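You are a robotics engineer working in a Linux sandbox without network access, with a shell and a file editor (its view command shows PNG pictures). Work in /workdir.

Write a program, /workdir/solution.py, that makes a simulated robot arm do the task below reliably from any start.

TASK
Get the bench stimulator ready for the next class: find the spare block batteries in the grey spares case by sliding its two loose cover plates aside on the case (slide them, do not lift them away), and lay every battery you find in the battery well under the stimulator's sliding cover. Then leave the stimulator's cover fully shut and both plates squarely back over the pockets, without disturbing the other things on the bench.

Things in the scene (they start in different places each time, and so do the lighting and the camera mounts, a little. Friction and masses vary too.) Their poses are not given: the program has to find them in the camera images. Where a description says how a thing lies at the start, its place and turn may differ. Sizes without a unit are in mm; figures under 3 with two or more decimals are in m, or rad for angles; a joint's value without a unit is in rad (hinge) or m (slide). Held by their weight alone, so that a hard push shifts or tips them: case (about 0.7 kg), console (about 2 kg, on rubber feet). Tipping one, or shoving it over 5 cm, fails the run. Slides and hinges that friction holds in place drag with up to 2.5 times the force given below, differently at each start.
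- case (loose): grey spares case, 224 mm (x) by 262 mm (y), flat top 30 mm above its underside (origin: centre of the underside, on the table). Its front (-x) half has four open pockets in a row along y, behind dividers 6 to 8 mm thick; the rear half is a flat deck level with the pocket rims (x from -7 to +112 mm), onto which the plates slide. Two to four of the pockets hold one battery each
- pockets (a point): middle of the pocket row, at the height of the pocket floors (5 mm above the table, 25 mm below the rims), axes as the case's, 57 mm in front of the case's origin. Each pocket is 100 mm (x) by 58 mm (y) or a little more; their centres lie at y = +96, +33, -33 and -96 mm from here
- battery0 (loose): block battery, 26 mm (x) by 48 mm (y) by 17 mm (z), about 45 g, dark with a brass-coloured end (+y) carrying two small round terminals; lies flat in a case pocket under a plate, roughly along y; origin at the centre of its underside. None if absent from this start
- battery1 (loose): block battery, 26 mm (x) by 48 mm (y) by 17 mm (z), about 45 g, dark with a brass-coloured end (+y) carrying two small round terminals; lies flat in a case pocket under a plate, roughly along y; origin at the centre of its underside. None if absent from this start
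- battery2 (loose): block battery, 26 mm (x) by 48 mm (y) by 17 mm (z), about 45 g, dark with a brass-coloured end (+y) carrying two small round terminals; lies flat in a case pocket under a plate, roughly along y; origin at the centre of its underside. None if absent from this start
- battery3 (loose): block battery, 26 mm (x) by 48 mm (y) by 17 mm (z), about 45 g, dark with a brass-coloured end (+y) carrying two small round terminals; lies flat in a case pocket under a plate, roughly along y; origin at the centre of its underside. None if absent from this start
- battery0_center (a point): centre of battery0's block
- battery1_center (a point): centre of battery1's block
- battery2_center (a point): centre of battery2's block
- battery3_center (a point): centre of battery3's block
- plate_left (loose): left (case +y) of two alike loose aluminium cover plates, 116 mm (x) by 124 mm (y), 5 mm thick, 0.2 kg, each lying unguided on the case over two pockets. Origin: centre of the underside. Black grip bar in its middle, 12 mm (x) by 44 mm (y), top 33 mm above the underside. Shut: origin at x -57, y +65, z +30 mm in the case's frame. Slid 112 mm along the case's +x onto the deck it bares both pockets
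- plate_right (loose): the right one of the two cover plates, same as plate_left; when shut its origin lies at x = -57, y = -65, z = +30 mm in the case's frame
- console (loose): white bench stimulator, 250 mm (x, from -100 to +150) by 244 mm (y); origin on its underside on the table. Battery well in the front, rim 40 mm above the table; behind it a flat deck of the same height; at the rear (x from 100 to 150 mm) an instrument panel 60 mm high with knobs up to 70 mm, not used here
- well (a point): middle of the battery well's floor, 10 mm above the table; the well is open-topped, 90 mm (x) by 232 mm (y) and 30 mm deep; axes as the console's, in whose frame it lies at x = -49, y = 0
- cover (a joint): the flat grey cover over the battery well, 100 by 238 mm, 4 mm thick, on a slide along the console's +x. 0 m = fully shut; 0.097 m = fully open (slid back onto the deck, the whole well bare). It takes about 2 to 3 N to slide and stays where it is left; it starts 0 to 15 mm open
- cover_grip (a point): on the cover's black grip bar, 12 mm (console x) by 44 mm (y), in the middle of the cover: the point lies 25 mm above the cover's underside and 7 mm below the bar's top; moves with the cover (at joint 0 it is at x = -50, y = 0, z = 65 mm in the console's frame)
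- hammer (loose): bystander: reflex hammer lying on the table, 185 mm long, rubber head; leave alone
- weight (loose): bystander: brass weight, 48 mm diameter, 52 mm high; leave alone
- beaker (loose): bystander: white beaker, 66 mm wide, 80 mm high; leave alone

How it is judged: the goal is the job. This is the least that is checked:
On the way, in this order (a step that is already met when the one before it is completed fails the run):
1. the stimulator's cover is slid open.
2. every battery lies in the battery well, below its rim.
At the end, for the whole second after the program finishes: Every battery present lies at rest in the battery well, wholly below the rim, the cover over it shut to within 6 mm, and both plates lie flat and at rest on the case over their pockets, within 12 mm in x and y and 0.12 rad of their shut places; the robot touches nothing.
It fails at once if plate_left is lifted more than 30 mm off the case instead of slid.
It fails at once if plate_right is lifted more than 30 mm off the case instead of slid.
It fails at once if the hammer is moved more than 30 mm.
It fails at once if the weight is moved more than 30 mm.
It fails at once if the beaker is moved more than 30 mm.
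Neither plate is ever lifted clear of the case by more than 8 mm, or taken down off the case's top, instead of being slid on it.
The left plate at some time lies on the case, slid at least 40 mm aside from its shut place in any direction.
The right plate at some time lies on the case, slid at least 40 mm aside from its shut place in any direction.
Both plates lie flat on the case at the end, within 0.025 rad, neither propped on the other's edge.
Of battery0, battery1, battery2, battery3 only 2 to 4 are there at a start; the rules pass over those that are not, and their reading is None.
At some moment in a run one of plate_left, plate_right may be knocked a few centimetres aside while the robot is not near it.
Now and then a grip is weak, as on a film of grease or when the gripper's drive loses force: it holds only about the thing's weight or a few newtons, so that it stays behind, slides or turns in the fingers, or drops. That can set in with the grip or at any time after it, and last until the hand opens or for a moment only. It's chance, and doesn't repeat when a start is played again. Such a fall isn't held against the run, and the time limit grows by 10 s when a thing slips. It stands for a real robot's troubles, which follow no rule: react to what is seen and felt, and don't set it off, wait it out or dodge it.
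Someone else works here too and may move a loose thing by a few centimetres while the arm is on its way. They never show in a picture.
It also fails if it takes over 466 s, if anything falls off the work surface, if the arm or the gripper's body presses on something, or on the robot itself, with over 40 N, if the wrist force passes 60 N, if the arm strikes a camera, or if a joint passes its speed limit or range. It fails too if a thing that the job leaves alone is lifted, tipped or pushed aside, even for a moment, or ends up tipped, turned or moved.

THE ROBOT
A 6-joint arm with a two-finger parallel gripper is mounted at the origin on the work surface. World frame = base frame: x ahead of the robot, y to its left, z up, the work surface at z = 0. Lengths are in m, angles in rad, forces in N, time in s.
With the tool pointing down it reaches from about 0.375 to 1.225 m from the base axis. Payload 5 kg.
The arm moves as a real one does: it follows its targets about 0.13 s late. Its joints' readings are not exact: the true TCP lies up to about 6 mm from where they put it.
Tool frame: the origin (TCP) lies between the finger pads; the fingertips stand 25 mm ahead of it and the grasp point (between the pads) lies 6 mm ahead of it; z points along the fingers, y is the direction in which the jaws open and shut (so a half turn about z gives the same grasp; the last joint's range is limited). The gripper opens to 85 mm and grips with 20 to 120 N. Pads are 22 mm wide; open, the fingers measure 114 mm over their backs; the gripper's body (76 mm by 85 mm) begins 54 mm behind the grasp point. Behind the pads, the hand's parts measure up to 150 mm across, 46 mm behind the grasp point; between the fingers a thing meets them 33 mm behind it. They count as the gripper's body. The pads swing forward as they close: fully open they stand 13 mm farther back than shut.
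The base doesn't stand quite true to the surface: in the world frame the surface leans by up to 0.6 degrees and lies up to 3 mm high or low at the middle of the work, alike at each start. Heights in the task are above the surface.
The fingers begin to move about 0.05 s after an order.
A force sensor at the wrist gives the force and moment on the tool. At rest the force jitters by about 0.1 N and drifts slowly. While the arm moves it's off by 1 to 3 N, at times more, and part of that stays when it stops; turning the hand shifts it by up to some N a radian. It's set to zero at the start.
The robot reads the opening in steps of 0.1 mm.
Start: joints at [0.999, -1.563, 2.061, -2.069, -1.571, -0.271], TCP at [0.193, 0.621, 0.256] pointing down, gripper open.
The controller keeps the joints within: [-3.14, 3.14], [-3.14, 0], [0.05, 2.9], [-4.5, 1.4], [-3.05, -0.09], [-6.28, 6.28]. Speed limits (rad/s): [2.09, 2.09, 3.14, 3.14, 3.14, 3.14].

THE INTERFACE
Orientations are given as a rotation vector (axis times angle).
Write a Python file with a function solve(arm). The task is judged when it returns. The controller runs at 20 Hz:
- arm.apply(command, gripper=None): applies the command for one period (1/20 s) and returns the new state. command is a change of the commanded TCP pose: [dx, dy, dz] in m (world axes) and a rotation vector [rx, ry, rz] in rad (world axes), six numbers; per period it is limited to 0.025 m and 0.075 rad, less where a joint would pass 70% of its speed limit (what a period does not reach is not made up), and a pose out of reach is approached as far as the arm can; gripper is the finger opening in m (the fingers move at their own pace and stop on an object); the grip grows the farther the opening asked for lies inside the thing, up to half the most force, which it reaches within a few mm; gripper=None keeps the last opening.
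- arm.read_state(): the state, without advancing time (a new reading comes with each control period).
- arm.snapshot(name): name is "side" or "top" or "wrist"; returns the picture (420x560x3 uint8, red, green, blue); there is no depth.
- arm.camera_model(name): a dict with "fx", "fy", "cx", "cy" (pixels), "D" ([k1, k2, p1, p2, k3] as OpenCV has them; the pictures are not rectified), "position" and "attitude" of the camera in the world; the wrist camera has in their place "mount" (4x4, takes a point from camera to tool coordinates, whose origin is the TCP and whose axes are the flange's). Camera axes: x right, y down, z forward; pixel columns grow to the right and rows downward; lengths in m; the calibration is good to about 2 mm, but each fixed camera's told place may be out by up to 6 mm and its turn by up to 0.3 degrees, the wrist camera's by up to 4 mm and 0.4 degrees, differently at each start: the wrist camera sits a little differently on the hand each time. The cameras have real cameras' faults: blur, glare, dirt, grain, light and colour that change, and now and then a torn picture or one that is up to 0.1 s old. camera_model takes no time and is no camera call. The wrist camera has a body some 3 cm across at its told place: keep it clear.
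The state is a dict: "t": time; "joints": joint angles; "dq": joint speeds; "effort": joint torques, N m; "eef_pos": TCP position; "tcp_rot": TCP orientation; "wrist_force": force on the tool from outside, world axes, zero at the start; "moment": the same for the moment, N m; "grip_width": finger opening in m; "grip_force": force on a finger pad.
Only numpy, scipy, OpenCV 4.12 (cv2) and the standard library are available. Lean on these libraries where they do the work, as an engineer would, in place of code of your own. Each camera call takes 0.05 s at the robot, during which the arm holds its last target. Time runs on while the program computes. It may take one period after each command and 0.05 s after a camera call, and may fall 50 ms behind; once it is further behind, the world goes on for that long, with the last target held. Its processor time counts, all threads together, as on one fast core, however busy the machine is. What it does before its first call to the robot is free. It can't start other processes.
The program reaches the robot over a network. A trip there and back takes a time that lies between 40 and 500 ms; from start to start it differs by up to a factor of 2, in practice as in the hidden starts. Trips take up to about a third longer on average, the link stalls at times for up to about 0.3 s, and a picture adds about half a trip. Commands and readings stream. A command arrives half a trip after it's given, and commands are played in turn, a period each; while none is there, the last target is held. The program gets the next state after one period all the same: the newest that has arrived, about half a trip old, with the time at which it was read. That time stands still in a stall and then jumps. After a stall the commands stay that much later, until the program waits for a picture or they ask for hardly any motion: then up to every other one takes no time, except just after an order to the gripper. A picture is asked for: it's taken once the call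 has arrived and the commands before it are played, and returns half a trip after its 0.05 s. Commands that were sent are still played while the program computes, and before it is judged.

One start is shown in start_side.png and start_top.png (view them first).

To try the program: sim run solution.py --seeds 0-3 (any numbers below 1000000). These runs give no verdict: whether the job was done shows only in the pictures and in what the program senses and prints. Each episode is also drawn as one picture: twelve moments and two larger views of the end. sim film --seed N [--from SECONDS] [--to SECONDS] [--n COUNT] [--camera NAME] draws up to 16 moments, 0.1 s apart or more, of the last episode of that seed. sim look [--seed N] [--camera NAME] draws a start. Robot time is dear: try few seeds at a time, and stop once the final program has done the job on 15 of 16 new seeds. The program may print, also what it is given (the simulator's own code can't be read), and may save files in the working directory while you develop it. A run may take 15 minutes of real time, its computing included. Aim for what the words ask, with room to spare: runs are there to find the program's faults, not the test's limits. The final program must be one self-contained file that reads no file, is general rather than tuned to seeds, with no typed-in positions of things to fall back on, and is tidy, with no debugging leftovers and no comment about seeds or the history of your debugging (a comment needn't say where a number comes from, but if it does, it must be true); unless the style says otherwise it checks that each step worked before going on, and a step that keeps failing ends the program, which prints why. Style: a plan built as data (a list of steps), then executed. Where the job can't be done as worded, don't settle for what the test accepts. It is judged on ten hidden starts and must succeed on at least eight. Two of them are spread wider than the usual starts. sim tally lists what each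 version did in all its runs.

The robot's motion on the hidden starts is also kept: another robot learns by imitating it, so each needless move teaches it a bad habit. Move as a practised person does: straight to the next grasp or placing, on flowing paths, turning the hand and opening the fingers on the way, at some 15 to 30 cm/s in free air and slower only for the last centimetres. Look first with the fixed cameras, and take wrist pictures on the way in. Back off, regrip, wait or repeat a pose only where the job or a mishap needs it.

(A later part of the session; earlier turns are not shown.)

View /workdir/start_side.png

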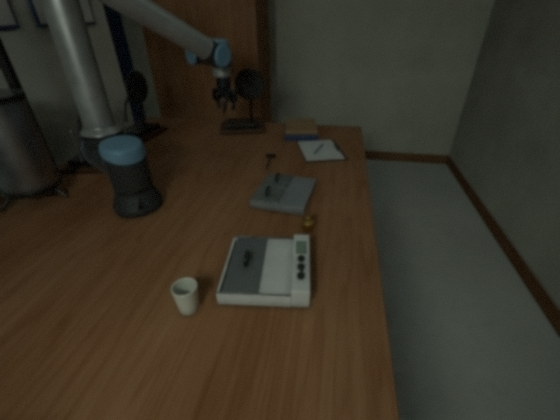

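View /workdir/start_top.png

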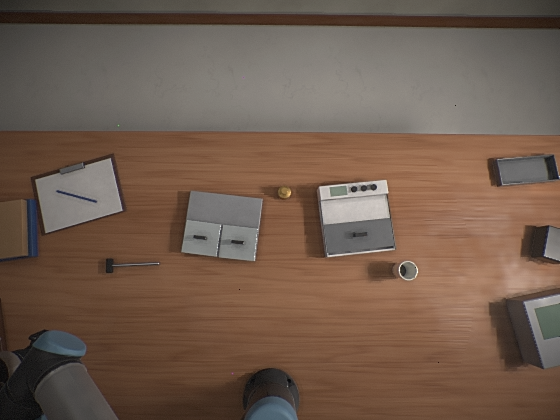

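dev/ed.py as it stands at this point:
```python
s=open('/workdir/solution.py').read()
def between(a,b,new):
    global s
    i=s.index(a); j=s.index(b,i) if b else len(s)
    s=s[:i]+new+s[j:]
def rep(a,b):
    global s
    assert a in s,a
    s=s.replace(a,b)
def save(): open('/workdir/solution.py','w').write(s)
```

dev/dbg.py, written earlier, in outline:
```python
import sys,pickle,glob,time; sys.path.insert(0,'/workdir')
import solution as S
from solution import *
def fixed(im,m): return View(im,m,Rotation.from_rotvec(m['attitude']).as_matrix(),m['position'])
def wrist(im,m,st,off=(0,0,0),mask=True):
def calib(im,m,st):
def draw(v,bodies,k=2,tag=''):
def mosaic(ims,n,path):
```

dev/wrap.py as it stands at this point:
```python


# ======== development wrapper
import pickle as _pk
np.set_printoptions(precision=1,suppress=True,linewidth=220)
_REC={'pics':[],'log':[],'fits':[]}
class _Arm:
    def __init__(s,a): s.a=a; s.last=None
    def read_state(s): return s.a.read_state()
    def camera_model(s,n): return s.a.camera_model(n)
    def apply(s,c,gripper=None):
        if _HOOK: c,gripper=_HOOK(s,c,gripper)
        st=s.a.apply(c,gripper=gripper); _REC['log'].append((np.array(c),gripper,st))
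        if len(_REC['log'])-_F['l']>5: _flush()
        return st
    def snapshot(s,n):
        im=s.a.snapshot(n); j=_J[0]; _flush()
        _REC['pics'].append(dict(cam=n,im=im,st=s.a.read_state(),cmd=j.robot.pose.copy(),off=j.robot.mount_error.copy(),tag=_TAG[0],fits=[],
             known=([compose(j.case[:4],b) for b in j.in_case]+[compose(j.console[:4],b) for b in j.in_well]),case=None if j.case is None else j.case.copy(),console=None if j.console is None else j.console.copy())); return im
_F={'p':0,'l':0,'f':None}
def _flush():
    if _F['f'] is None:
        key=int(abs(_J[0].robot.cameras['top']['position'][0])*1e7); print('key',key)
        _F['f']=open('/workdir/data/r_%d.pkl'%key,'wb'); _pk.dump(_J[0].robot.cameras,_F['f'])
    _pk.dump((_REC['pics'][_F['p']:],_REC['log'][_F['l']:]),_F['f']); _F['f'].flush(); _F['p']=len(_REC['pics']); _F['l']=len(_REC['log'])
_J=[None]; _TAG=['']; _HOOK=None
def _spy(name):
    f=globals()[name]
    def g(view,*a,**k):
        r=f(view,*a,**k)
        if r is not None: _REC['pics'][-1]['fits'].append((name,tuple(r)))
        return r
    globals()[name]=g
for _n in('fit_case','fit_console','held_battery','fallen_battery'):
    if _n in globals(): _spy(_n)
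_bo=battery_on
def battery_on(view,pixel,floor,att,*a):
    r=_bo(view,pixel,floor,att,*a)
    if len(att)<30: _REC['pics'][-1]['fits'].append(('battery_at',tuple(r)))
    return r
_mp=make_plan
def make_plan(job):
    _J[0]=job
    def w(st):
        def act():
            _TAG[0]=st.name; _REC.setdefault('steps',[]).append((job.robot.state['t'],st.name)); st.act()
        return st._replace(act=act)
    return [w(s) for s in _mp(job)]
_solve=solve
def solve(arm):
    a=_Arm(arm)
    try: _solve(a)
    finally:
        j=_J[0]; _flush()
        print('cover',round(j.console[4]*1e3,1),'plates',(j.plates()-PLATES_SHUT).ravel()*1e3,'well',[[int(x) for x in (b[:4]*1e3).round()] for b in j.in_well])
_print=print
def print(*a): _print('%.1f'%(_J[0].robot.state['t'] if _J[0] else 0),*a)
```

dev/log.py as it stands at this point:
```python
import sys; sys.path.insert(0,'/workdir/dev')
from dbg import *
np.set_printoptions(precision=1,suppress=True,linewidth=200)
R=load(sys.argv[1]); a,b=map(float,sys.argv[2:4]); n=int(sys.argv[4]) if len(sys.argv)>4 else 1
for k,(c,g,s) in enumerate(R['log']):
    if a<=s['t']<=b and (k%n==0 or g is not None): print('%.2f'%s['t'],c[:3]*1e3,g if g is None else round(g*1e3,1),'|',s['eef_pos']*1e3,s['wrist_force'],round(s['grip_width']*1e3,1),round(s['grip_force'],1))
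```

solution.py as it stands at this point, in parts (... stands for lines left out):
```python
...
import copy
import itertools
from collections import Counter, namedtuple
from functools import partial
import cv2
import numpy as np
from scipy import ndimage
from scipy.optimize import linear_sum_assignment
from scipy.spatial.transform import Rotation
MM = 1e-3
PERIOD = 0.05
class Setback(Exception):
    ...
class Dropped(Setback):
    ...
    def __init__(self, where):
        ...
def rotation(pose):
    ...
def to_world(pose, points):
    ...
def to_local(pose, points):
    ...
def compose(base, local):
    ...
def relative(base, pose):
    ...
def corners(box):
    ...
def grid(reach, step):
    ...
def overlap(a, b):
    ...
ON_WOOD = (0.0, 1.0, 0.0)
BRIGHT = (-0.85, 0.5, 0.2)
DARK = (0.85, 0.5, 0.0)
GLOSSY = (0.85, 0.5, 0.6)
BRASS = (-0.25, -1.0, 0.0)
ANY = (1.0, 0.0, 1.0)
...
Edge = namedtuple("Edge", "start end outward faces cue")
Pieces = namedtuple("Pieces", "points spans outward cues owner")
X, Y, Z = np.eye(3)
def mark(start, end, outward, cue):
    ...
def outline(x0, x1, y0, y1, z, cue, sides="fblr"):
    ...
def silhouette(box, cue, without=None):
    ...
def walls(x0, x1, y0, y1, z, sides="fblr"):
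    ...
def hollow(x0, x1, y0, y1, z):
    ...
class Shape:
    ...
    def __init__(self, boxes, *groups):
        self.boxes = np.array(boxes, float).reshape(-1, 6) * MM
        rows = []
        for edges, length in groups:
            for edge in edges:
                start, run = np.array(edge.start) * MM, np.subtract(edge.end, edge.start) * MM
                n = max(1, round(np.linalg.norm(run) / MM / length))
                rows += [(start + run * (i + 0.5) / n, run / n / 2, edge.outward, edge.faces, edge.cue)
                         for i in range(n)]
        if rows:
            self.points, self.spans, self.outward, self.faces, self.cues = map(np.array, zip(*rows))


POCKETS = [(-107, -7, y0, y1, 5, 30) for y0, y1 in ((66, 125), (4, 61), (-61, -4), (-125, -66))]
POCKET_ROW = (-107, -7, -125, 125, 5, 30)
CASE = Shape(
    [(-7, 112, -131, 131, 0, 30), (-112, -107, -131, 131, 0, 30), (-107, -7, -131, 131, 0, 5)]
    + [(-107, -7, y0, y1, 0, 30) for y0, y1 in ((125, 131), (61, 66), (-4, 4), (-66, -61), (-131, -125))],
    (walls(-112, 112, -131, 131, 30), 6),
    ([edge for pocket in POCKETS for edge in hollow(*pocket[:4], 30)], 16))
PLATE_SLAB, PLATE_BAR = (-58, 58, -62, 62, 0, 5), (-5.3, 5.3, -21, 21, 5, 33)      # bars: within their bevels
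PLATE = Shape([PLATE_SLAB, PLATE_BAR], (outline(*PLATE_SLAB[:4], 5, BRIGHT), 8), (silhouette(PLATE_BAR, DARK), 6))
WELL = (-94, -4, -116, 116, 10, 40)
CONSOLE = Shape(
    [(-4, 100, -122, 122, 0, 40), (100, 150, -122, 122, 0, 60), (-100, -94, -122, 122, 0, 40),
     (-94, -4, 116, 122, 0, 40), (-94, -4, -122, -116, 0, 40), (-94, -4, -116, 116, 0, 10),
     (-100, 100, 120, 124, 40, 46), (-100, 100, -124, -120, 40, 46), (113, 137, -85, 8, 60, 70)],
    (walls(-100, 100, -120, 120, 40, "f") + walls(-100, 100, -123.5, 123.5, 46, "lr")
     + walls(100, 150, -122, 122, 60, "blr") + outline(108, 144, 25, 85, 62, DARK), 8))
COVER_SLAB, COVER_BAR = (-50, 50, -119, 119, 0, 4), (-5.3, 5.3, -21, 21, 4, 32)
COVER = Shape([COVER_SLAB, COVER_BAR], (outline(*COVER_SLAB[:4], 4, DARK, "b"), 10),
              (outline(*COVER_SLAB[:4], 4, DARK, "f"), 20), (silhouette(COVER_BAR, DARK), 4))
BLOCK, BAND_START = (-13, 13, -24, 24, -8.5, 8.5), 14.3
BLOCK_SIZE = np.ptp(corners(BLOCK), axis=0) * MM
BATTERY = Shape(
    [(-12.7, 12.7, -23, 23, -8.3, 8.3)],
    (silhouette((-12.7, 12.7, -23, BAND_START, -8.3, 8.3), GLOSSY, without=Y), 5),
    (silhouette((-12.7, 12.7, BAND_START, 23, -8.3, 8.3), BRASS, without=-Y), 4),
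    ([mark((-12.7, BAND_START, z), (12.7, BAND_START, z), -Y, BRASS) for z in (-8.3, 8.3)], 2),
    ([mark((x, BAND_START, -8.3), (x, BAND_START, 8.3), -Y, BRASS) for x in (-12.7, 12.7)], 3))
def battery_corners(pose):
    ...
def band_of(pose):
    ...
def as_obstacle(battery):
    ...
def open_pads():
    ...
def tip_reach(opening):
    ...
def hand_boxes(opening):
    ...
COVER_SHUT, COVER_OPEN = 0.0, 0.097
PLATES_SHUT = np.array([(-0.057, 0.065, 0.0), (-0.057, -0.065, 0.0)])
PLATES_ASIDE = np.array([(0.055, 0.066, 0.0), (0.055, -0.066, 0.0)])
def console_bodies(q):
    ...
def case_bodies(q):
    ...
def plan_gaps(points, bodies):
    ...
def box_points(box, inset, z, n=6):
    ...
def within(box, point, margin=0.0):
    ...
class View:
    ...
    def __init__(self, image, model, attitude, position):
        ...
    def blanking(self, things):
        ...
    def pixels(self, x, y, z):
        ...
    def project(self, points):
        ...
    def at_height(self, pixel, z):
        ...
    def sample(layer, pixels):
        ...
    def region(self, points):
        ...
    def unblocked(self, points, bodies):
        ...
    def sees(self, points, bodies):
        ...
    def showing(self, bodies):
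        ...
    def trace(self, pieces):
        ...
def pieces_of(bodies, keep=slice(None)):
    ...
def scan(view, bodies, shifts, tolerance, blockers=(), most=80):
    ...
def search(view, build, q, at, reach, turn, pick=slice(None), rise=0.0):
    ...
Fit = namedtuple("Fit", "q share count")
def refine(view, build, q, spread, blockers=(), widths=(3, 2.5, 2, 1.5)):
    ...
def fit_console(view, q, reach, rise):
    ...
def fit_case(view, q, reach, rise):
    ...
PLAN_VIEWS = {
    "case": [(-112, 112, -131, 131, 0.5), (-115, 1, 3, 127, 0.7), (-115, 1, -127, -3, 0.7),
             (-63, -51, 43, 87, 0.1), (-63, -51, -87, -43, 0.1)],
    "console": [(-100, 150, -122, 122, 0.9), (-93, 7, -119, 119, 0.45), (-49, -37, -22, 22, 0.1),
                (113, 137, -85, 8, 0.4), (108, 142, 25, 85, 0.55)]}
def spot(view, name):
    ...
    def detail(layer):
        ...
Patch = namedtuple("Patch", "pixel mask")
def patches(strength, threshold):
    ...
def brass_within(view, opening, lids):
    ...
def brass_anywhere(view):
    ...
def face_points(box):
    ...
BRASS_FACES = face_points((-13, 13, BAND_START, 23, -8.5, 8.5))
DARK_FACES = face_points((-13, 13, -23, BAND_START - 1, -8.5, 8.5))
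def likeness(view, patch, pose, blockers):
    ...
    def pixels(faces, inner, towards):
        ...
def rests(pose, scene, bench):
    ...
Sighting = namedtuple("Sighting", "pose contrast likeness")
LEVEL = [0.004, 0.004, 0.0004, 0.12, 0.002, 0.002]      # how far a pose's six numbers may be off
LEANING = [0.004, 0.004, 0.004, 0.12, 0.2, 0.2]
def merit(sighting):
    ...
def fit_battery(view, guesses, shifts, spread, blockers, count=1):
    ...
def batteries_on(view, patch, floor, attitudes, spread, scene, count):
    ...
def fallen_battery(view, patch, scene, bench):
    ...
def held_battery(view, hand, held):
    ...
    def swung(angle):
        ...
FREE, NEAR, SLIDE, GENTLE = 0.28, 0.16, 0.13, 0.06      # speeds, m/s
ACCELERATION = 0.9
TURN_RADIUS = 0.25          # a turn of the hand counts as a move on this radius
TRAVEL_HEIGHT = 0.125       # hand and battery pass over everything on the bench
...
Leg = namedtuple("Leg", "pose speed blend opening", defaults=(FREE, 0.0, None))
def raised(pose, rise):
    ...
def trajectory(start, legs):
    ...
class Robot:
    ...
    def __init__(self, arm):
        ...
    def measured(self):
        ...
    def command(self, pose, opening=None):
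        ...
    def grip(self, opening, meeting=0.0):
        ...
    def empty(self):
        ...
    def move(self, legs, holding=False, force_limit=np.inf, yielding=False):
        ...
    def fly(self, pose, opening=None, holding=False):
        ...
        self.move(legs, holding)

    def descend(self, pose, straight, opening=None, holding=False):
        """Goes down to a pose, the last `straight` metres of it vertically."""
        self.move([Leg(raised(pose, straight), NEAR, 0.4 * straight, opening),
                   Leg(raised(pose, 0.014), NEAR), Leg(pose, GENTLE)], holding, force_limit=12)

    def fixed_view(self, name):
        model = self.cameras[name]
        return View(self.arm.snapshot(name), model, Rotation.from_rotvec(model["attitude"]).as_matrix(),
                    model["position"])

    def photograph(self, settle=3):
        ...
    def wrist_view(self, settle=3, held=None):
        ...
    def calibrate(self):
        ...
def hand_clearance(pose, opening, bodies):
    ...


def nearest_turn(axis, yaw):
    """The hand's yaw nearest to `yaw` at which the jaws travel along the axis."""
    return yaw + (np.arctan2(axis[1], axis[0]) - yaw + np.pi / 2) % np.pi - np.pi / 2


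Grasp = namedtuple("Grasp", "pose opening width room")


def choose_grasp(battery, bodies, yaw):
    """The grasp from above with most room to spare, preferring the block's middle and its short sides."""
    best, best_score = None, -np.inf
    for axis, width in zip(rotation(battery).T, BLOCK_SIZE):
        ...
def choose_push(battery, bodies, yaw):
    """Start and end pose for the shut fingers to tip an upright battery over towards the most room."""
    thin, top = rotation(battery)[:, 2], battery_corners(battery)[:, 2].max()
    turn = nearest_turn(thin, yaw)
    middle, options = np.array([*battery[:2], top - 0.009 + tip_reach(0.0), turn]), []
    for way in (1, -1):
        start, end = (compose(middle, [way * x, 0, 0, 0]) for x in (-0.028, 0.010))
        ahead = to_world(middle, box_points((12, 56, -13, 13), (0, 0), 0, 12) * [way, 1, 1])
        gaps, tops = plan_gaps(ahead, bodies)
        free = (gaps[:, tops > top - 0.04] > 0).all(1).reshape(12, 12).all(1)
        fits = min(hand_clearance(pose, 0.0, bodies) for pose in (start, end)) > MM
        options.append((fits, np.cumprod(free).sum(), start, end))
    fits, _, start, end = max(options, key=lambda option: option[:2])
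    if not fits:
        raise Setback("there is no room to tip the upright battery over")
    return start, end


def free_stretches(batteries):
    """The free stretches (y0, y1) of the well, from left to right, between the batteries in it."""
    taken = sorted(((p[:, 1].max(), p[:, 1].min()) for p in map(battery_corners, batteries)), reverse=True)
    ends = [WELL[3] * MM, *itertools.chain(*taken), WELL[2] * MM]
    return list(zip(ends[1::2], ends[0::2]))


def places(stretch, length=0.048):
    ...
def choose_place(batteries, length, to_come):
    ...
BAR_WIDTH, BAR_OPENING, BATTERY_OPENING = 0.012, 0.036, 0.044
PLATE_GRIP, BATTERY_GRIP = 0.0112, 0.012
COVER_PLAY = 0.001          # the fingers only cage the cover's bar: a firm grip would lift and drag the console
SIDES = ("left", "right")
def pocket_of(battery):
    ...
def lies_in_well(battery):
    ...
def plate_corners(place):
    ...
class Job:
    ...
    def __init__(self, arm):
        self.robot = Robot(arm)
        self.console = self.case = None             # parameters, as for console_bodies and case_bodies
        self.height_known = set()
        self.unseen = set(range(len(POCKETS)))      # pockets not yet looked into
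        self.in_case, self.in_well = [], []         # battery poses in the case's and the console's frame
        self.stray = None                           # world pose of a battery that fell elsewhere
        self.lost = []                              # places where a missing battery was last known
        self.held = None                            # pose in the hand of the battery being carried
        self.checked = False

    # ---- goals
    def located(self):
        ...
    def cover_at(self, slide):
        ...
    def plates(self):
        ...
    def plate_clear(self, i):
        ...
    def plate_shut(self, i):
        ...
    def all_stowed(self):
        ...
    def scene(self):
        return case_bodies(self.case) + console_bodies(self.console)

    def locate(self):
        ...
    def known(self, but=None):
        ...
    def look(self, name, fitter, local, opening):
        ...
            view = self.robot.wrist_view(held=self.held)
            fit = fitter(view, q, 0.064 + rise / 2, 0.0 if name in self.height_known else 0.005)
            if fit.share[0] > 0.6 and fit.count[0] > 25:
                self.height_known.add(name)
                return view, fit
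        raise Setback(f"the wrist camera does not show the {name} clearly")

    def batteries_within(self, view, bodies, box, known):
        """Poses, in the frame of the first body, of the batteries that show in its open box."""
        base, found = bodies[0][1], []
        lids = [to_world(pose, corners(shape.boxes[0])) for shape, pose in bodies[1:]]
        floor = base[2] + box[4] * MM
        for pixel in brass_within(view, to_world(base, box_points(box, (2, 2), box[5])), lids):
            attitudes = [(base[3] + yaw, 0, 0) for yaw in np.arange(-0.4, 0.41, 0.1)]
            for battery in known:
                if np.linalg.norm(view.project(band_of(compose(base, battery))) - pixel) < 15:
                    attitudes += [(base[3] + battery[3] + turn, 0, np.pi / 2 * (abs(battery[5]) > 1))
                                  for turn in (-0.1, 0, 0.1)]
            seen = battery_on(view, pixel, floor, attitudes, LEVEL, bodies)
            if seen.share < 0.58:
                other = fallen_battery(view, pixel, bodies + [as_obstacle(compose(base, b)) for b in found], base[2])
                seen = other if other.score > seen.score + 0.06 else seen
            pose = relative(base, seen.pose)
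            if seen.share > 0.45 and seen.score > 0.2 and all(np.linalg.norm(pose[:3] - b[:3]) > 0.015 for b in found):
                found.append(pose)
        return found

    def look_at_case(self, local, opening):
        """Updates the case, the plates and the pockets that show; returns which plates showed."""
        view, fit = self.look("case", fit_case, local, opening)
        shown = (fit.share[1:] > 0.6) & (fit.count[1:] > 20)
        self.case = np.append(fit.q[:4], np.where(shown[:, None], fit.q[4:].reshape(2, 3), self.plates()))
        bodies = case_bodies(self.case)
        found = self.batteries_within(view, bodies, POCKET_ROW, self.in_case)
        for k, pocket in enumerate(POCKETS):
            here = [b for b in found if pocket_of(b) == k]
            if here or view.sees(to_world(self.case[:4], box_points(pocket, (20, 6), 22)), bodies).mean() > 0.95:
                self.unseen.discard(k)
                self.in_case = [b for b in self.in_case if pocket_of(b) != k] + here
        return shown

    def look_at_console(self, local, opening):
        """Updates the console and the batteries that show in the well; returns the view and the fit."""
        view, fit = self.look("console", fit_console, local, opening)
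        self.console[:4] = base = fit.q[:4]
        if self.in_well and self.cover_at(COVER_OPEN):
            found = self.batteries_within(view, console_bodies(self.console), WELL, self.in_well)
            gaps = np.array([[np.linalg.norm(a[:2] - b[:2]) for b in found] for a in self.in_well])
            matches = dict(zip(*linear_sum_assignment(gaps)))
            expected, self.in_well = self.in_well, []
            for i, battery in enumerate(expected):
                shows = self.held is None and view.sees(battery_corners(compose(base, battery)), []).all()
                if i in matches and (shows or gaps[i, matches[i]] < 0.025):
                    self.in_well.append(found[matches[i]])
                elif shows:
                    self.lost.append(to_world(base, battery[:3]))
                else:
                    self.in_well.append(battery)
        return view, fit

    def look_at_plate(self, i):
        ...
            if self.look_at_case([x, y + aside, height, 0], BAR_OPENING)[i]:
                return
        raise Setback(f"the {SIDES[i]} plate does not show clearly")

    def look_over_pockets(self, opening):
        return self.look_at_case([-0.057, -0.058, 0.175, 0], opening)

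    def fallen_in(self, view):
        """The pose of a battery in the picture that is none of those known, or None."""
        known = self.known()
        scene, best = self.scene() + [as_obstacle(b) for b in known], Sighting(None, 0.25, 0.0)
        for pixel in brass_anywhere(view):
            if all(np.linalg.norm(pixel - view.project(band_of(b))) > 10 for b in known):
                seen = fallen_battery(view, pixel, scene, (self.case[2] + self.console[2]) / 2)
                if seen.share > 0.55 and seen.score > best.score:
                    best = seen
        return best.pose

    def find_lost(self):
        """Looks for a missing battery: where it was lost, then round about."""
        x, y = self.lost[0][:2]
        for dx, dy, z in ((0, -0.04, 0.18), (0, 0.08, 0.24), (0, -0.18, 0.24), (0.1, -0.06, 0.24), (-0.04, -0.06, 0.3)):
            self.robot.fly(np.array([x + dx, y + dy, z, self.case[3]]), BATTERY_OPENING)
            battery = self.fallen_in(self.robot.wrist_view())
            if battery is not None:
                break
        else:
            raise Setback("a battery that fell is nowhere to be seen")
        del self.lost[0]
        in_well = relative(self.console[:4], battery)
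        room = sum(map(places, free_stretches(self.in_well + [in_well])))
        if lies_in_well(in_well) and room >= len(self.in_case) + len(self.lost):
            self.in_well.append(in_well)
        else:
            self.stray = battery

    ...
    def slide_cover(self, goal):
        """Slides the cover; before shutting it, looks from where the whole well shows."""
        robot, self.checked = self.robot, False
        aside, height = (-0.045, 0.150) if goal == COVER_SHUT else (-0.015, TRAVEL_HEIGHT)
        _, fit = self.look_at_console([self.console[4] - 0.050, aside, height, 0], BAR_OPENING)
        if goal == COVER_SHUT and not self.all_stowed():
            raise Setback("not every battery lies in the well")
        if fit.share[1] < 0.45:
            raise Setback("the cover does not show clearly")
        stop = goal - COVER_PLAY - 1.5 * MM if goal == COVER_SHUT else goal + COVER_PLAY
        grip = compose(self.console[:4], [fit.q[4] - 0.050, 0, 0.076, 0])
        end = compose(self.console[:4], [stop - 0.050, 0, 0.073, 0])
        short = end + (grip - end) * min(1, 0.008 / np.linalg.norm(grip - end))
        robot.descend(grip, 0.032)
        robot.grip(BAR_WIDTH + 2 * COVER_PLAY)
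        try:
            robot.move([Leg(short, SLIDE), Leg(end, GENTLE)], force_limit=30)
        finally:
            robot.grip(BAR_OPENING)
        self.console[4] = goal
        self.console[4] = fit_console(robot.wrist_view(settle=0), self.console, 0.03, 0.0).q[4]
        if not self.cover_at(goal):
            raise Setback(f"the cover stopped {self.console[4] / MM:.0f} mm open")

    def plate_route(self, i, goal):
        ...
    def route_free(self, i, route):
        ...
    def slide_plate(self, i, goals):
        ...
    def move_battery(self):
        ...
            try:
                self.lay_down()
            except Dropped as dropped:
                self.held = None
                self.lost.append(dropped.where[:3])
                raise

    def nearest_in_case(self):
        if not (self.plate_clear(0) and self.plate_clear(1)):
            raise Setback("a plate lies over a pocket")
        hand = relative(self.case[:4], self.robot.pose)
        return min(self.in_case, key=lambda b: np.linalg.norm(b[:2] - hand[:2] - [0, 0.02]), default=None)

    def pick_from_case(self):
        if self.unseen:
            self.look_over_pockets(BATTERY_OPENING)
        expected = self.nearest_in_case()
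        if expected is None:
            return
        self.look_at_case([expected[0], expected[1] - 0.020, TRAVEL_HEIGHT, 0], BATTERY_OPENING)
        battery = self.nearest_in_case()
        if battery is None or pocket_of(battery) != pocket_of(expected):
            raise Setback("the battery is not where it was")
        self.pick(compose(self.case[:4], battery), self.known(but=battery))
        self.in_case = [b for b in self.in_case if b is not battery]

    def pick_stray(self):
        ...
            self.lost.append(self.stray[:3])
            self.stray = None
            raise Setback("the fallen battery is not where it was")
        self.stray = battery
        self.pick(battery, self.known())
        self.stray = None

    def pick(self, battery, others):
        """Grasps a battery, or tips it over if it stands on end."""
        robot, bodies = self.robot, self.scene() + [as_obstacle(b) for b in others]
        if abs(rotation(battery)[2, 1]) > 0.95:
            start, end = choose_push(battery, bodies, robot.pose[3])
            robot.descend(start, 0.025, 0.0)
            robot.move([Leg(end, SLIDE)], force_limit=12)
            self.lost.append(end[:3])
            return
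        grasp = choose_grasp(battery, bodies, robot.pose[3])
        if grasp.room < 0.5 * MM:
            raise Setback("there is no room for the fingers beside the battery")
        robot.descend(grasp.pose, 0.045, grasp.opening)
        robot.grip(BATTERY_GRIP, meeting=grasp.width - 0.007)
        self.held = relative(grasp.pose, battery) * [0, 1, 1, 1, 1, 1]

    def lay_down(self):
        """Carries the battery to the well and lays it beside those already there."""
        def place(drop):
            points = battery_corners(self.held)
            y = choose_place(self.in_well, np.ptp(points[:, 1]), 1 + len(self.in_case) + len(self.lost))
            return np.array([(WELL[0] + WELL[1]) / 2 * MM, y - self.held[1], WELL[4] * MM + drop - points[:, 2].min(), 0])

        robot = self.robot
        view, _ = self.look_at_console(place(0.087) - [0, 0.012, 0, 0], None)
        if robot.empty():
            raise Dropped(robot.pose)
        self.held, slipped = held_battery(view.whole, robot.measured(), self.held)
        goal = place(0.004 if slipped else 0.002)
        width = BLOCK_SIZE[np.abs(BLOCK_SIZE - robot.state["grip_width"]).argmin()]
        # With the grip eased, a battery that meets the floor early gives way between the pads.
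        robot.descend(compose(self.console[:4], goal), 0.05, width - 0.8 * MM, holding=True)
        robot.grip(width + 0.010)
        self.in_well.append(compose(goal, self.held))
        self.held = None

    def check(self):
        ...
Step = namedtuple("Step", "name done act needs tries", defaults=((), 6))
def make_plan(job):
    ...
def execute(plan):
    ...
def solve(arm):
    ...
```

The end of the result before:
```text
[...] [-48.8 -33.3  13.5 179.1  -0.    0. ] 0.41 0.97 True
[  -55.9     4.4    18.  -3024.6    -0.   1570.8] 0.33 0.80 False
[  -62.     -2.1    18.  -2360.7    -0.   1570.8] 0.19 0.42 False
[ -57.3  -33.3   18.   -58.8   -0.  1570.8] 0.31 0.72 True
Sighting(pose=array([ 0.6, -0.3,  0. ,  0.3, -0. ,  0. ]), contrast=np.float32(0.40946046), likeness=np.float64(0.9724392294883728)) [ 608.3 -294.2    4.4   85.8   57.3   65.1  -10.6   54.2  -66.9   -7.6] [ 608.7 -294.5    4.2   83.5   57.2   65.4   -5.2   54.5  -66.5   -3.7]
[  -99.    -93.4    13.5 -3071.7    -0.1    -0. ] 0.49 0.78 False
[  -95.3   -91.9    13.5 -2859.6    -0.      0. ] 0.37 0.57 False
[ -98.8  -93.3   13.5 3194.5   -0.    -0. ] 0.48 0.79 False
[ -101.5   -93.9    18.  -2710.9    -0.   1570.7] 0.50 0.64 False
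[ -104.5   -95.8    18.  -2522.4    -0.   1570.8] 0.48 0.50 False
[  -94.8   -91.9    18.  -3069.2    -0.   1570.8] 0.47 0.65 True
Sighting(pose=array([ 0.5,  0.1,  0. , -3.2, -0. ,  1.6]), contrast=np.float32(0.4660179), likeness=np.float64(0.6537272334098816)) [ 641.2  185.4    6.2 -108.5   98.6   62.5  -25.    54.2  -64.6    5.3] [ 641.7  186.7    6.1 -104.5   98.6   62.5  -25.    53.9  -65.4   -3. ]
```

```bash
cd /workdir; python3 - <<'E'
import sys; sys.path.insert(0,'dev')
from ed import *
between("    def batteries_within","    def look_at_case",'''    def look_into(self, view, bodies, box, known):
        """Poses, in the frame of the first body, of the batteries that show in its open box."""
        base, found = bodies[0][1], []
        lids = [to_world(pose, corners(shape.boxes[0])) for shape, pose in bodies[1:]]
        for patch in brass_within(view, to_world(base, box_points(box, (2, 2), box[5])), lids):
            attitudes = [(base[3] + yaw, 0, 0) for yaw in np.arange(-0.4, 0.41, 0.1)]
            for battery in known:
                if np.linalg.norm(view.project(band_of(compose(base, battery))) - patch.pixel) < 15:
                    attitudes += [(base[3] + battery[3] + turn, 0, np.pi / 2 * (abs(battery[5]) > 1))
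                                  for turn in (-0.1, 0, 0.1)]
            seen = max(batteries_on(view, patch, base[2] + box[4] * MM, attitudes, LEVEL, bodies, 2), key=merit)
            whole = view.sees(battery_corners(seen.pose), []).all()
            if whole and (seen.likeness < 0.7 or seen.contrast < 0.27):
                other = fallen_battery(view, patch, bodies + [as_obstacle(compose(base, b)) for b in found], base[2])
                seen = other if merit(other) > merit(seen) + 0.06 else seen
            pose = relative(base, seen.pose)
            if (seen.likeness > 0.45 and seen.contrast > 0.17
                    and all(np.linalg.norm(pose[:3] - b[:3]) > 0.015 for b in found)):
                found.append(pose)
        return found

''')
rep("self.batteries_within(","self.look_into(")
between("    def fallen_in","    def find_lost",'''    def fallen_in(self, view):
        """The pose of a battery in the picture that is none of those known, or None."""
        known, bench = self.known(), (self.case[2] + self.console[2]) / 2
        scene, best = self.scene() + [as_obstacle(b) for b in known], Sighting(None, 0.26, 1.0)
        for patch in brass_anywhere(view):
            place = view.at_height(patch.pixel, bench + 0.03)
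            area = patch.mask.sum() * ((place - view.position) @ view.attitude[:, 2] / view.model["fx"] / MM) ** 2
            if area > 900 and plan_gaps(place, scene)[0].min() > 0:
                self.weight = [(WEIGHT, np.array([*place[:2], bench, 0.0]))]
            elif (60 < area < 900 and merit(best) < 0.33
                  and all(np.linalg.norm(patch.pixel - view.project(band_of(b))) > 10 for b in known)):
                seen = fallen_battery(view, patch, scene, bench)
                if merit(seen) > merit(best) and view.sees(battery_corners(seen.pose), []).mean() > 0.7:
                    best = seen
        return best.pose

''')
rep("return case_bodies(self.case) + console_bodies(self.console)","return case_bodies(self.case) + console_bodies(self.console) + self.weight")
rep("        self.checked = False\n\n    # ---- goals","        self.weight = []                            # the brass weight as a body, once seen from near\n        self.checked = False\n\n    # ---- goals")
rep("BLOCK, BAND_START =","WEIGHT = Shape([(-32, 32, -32, 32, 0, 54)])\nBLOCK, BAND_START =")
rep('''        in_well = relative(self.console[:4], battery)
''','''        in_case, in_well = relative(self.case[:4], battery), relative(self.console[:4], battery)
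''')
rep('''            self.in_well.append(in_well)
        else:''','''            self.in_well.append(in_well)
        elif within(POCKET_ROW, in_case) and in_case[2] < 0.019:
            self.in_case.append(in_case)
        else:''')
between("    def nearest_in_case","    def pick_from_case",'''    def next_in_case(self):
        """The nearest battery in the case, leaving one that is hemmed in until last."""
        def order(battery):
            bodies = self.scene() + [as_obstacle(b) for b in self.known(but=battery)]
            grasp = choose_grasp(compose(self.case[:4], battery), bodies, self.case[3])
            return grasp.room < LEAST_ROOM, np.linalg.norm(grasp.pose[:2] - self.robot.pose[:2])

        self.require_plates_clear()
        return min(self.in_case, key=order, default=None)

    def require_plates_clear(self):
        if not (self.plate_clear(0) and self.plate_clear(1)):
            raise Setback("a plate lies over a pocket")

''')
rep("expected = self.nearest_in_case()","expected = self.next_in_case()")
rep('''        battery = self.nearest_in_case()
        if battery is None or pocket_of(battery) != pocket_of(expected):
            raise Setback("the battery is not where it was")
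''','''        self.require_plates_clear()
        there = [b for b in self.in_case if pocket_of(b) == pocket_of(expected)]
        if not there:
            raise Setback("the battery is not where it was")
        battery = min(there, key=lambda b: abs(b[0] - expected[0]))
''')
between("    def pick(self","    def lay_down",'''    def pick(self, battery, others):
        """Grasps a battery; one that stands on end or is hemmed in is only shifted, to be looked for anew."""
        robot, bodies = self.robot, self.scene() + [as_obstacle(b) for b in others]
        grasp = choose_grasp(battery, bodies, robot.pose[3])
        if abs(rotation(battery)[2, 1]) > 0.95:
            print("A battery stands on end and is tipped over.")
            start, end = choose_push(battery, bodies, robot.pose[3])
            robot.descend(start, 0.025, 0.0)
            robot.move([Leg(end, SLIDE)], force_limit=12)
            self.lost.append(end[:3])
        elif grasp.room < LEAST_ROOM:
            print("A battery is hemmed in and is drawn clear.")
            start, shift = choose_drag(battery, bodies, robot.pose[3])
            robot.descend(raised(start, 0.003), 0.04, 0.0)
            robot.touch_down(0.008)
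            robot.move([Leg(robot.pose + shift, GENTLE / 2)], force_limit=20, yielding=True)
            self.lost.append(robot.pose[:3])
        else:
            robot.descend(grasp.pose, 0.045, grasp.opening)
            robot.grip(BATTERY_GRIP, meeting=grasp.width - 0.007)
            self.held = relative(grasp.pose, battery) * [0, 1, 1, 1, 1, 1]

''')
rep("    def fixed_view",'''    def touch_down(self, depth):
        """Creeps down, at most by `depth`, until the fingertips press lightly on something."""
        self.photograph()
        rest = self.state["wrist_force"][2]
        for pose in np.linspace(self.pose, raised(self.pose, -depth), int(depth / (0.06 * MM))):
            self.command(pose)
            if self.state["wrist_force"][2] - rest > 3:
                self.command(np.array([*pose[:2], self.state["eef_pos"][2] - 0.3 * MM, pose[3]]))
                self.photograph()
                return
        raise Setback("the fingertips met nothing")

    def fixed_view''')
rep("def free_stretches",'''def choose_drag(battery, bodies, yaw):
    """Where on its top the shut fingers should press a hemmed-in battery, and how to shift it from there."""
    body = to_world(battery, np.vstack([box_points(BLOCK, (2, 2), z) for z in (-7, 7)]))
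    top, best, best_room = battery_corners(battery)[:, 2].max(), None, LEAST_ROOM
    for shift in sorted(grid(0.021, 0.007), key=np.linalg.norm)[1:]:
        gaps, tops = plan_gaps(np.vstack([body + shift / 2, body + shift]), bodies)
        if (gaps[:, tops > body[:, 2].min() + 0.003] < 0).any():
            continue
        room = choose_grasp(battery + np.pad(shift, (0, 3)), bodies, yaw).room
        for lead, turn in itertools.product((0, 0.004, 0.008), (np.pi / 2, 0)):
            spot_on_top = battery[:2] + lead * shift[:2] / np.linalg.norm(shift)
            across = rotation([0, 0, 0, battery[3] + turn])[:, 0]
            start = np.array([*spot_on_top, top + tip_reach(0.0), nearest_turn(across, yaw)])
            if room > best_room + 0.5 * MM and min(
                    hand_clearance(start + np.append(s, 0), 0.0, bodies) for s in (0 * shift, shift)) > LEAST_ROOM:
                best, best_room = (start, np.append(shift, 0)), room
    if best is None:
        raise Setback("there is no room for the fingers beside the battery")
    return best


def free_stretches''')
rep('Grasp = namedtuple','LEAST_ROOM = 0.001\nGrasp = namedtuple')
rep("for pose in (start, end)) > MM","for pose in (start, end)) > LEAST_ROOM")
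rep('''        stop = goal - COVER''','''        self.console[4] = fit.q[4]
        if self.cover_at(goal):
            return
        stop = goal - COVER''')
save()
w=open('dev/wrap.py').read()
i=w.index("_bo=battery_on"); j=w.index("_mp=make_plan")
w=w[:i]+"""_bo=batteries_on
def batteries_on(view,pixel,floor,att,*a):
    r=_bo(view,pixel,floor,att,*a)
    if len(att)<30: _REC['pics'][-1]['fits'].append(('battery_at',tuple(max(r,key=merit))))
    return r
"""+w[j:]
w=w.replace("_REC['pics'][-1]['fits'].append((name,tuple(r)))","_REC['pics'][-1]['fits'].append((name,tuple(r)))")
open('dev/wrap.py','w').write(w)
E
cat > dev/t10.py <<'E'
import sys; sys.path.insert(0,'/workdir/dev')
from dbg import *
rows=[]
for f in sorted(glob.glob('data/r_*')+glob.glob('data/old/r_*')):
  R=load(f)
  for i,p in enumerate(R['pics'][2:],2):
    for n,res in p['fits']:
      if n in('fit_case','fit_console') and not any(m=='held_battery' for m,_ in p['fits']):
        v=wrist(p['im'],R['ms']['wrist'],p['st'],p['off']); q=res[0]
        b,box=(case_bodies(q),POCKET_ROW) if n=='fit_case' else (console_bodies(q),WELL)
        if box is WELL and q[4]<.09: continue
        base=b[0][1]; lids=[to_world(pose,corners(s.boxes[0])) for s,pose in b[1:]]
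        for pa in brass_within(v,to_world(base,box_points(box,(2,2),box[5])),lids):
            s=max(batteries_on(v,pa,base[2]+box[4]*MM,[(base[3]+y,0,0) for y in np.arange(-.4,.41,.1)],LEVEL,b,2),key=merit)
            whole=v.sees(battery_corners(s.pose),[]).all(); rows.append((s.contrast,s.likeness,whole))
            if s.likeness<.75 or s.contrast<.3: print(f[-11:],i,pa.pixel.round(),pa.mask.sum(),'%.2f %.2f'%s[1:],whole)
r=np.array(rows); print(len(r),np.percentile(r[:,:2],[5,25,50],axis=0)*100)
E
python3 dev/t10.py
```

```text
4164695.pkl 6 [320.   4.] 64 0.38 0.70 False
4164695.pkl 14 [303. 298.] 78 0.42 0.29 False
4296242.pkl 7 [310. 232.] 659 0.29 0.66 False
4296242.pkl 15 [310. 233.] 685 0.25 0.66 False
4516222.pkl 6 [306.   5.] 137 0.41 0.70 False
4266261.pkl 16 [205. 125.] 239 0.43 0.75 True
4300323.pkl 16 [288. 298.] 101 0.36 0.63 False
4300323.pkl 17 [216. 221.] 178 0.39 0.71 True
4300323.pkl 18 [312.   4.] 84 0.32 0.70 False
4300323.pkl 19 [282. 232.] 189 0.31 0.47 False
4300323.pkl 19 [338.  47.] 312 0.42 0.75 True
4300323.pkl 24 [299. 189.] 162 0.40 0.66 True
4300323.pkl 28 [204. 185.] 143 0.36 0.62 True
107 [[32.1 66. ]
 [41.4 88.6]
 [45.9 93.3]]
```

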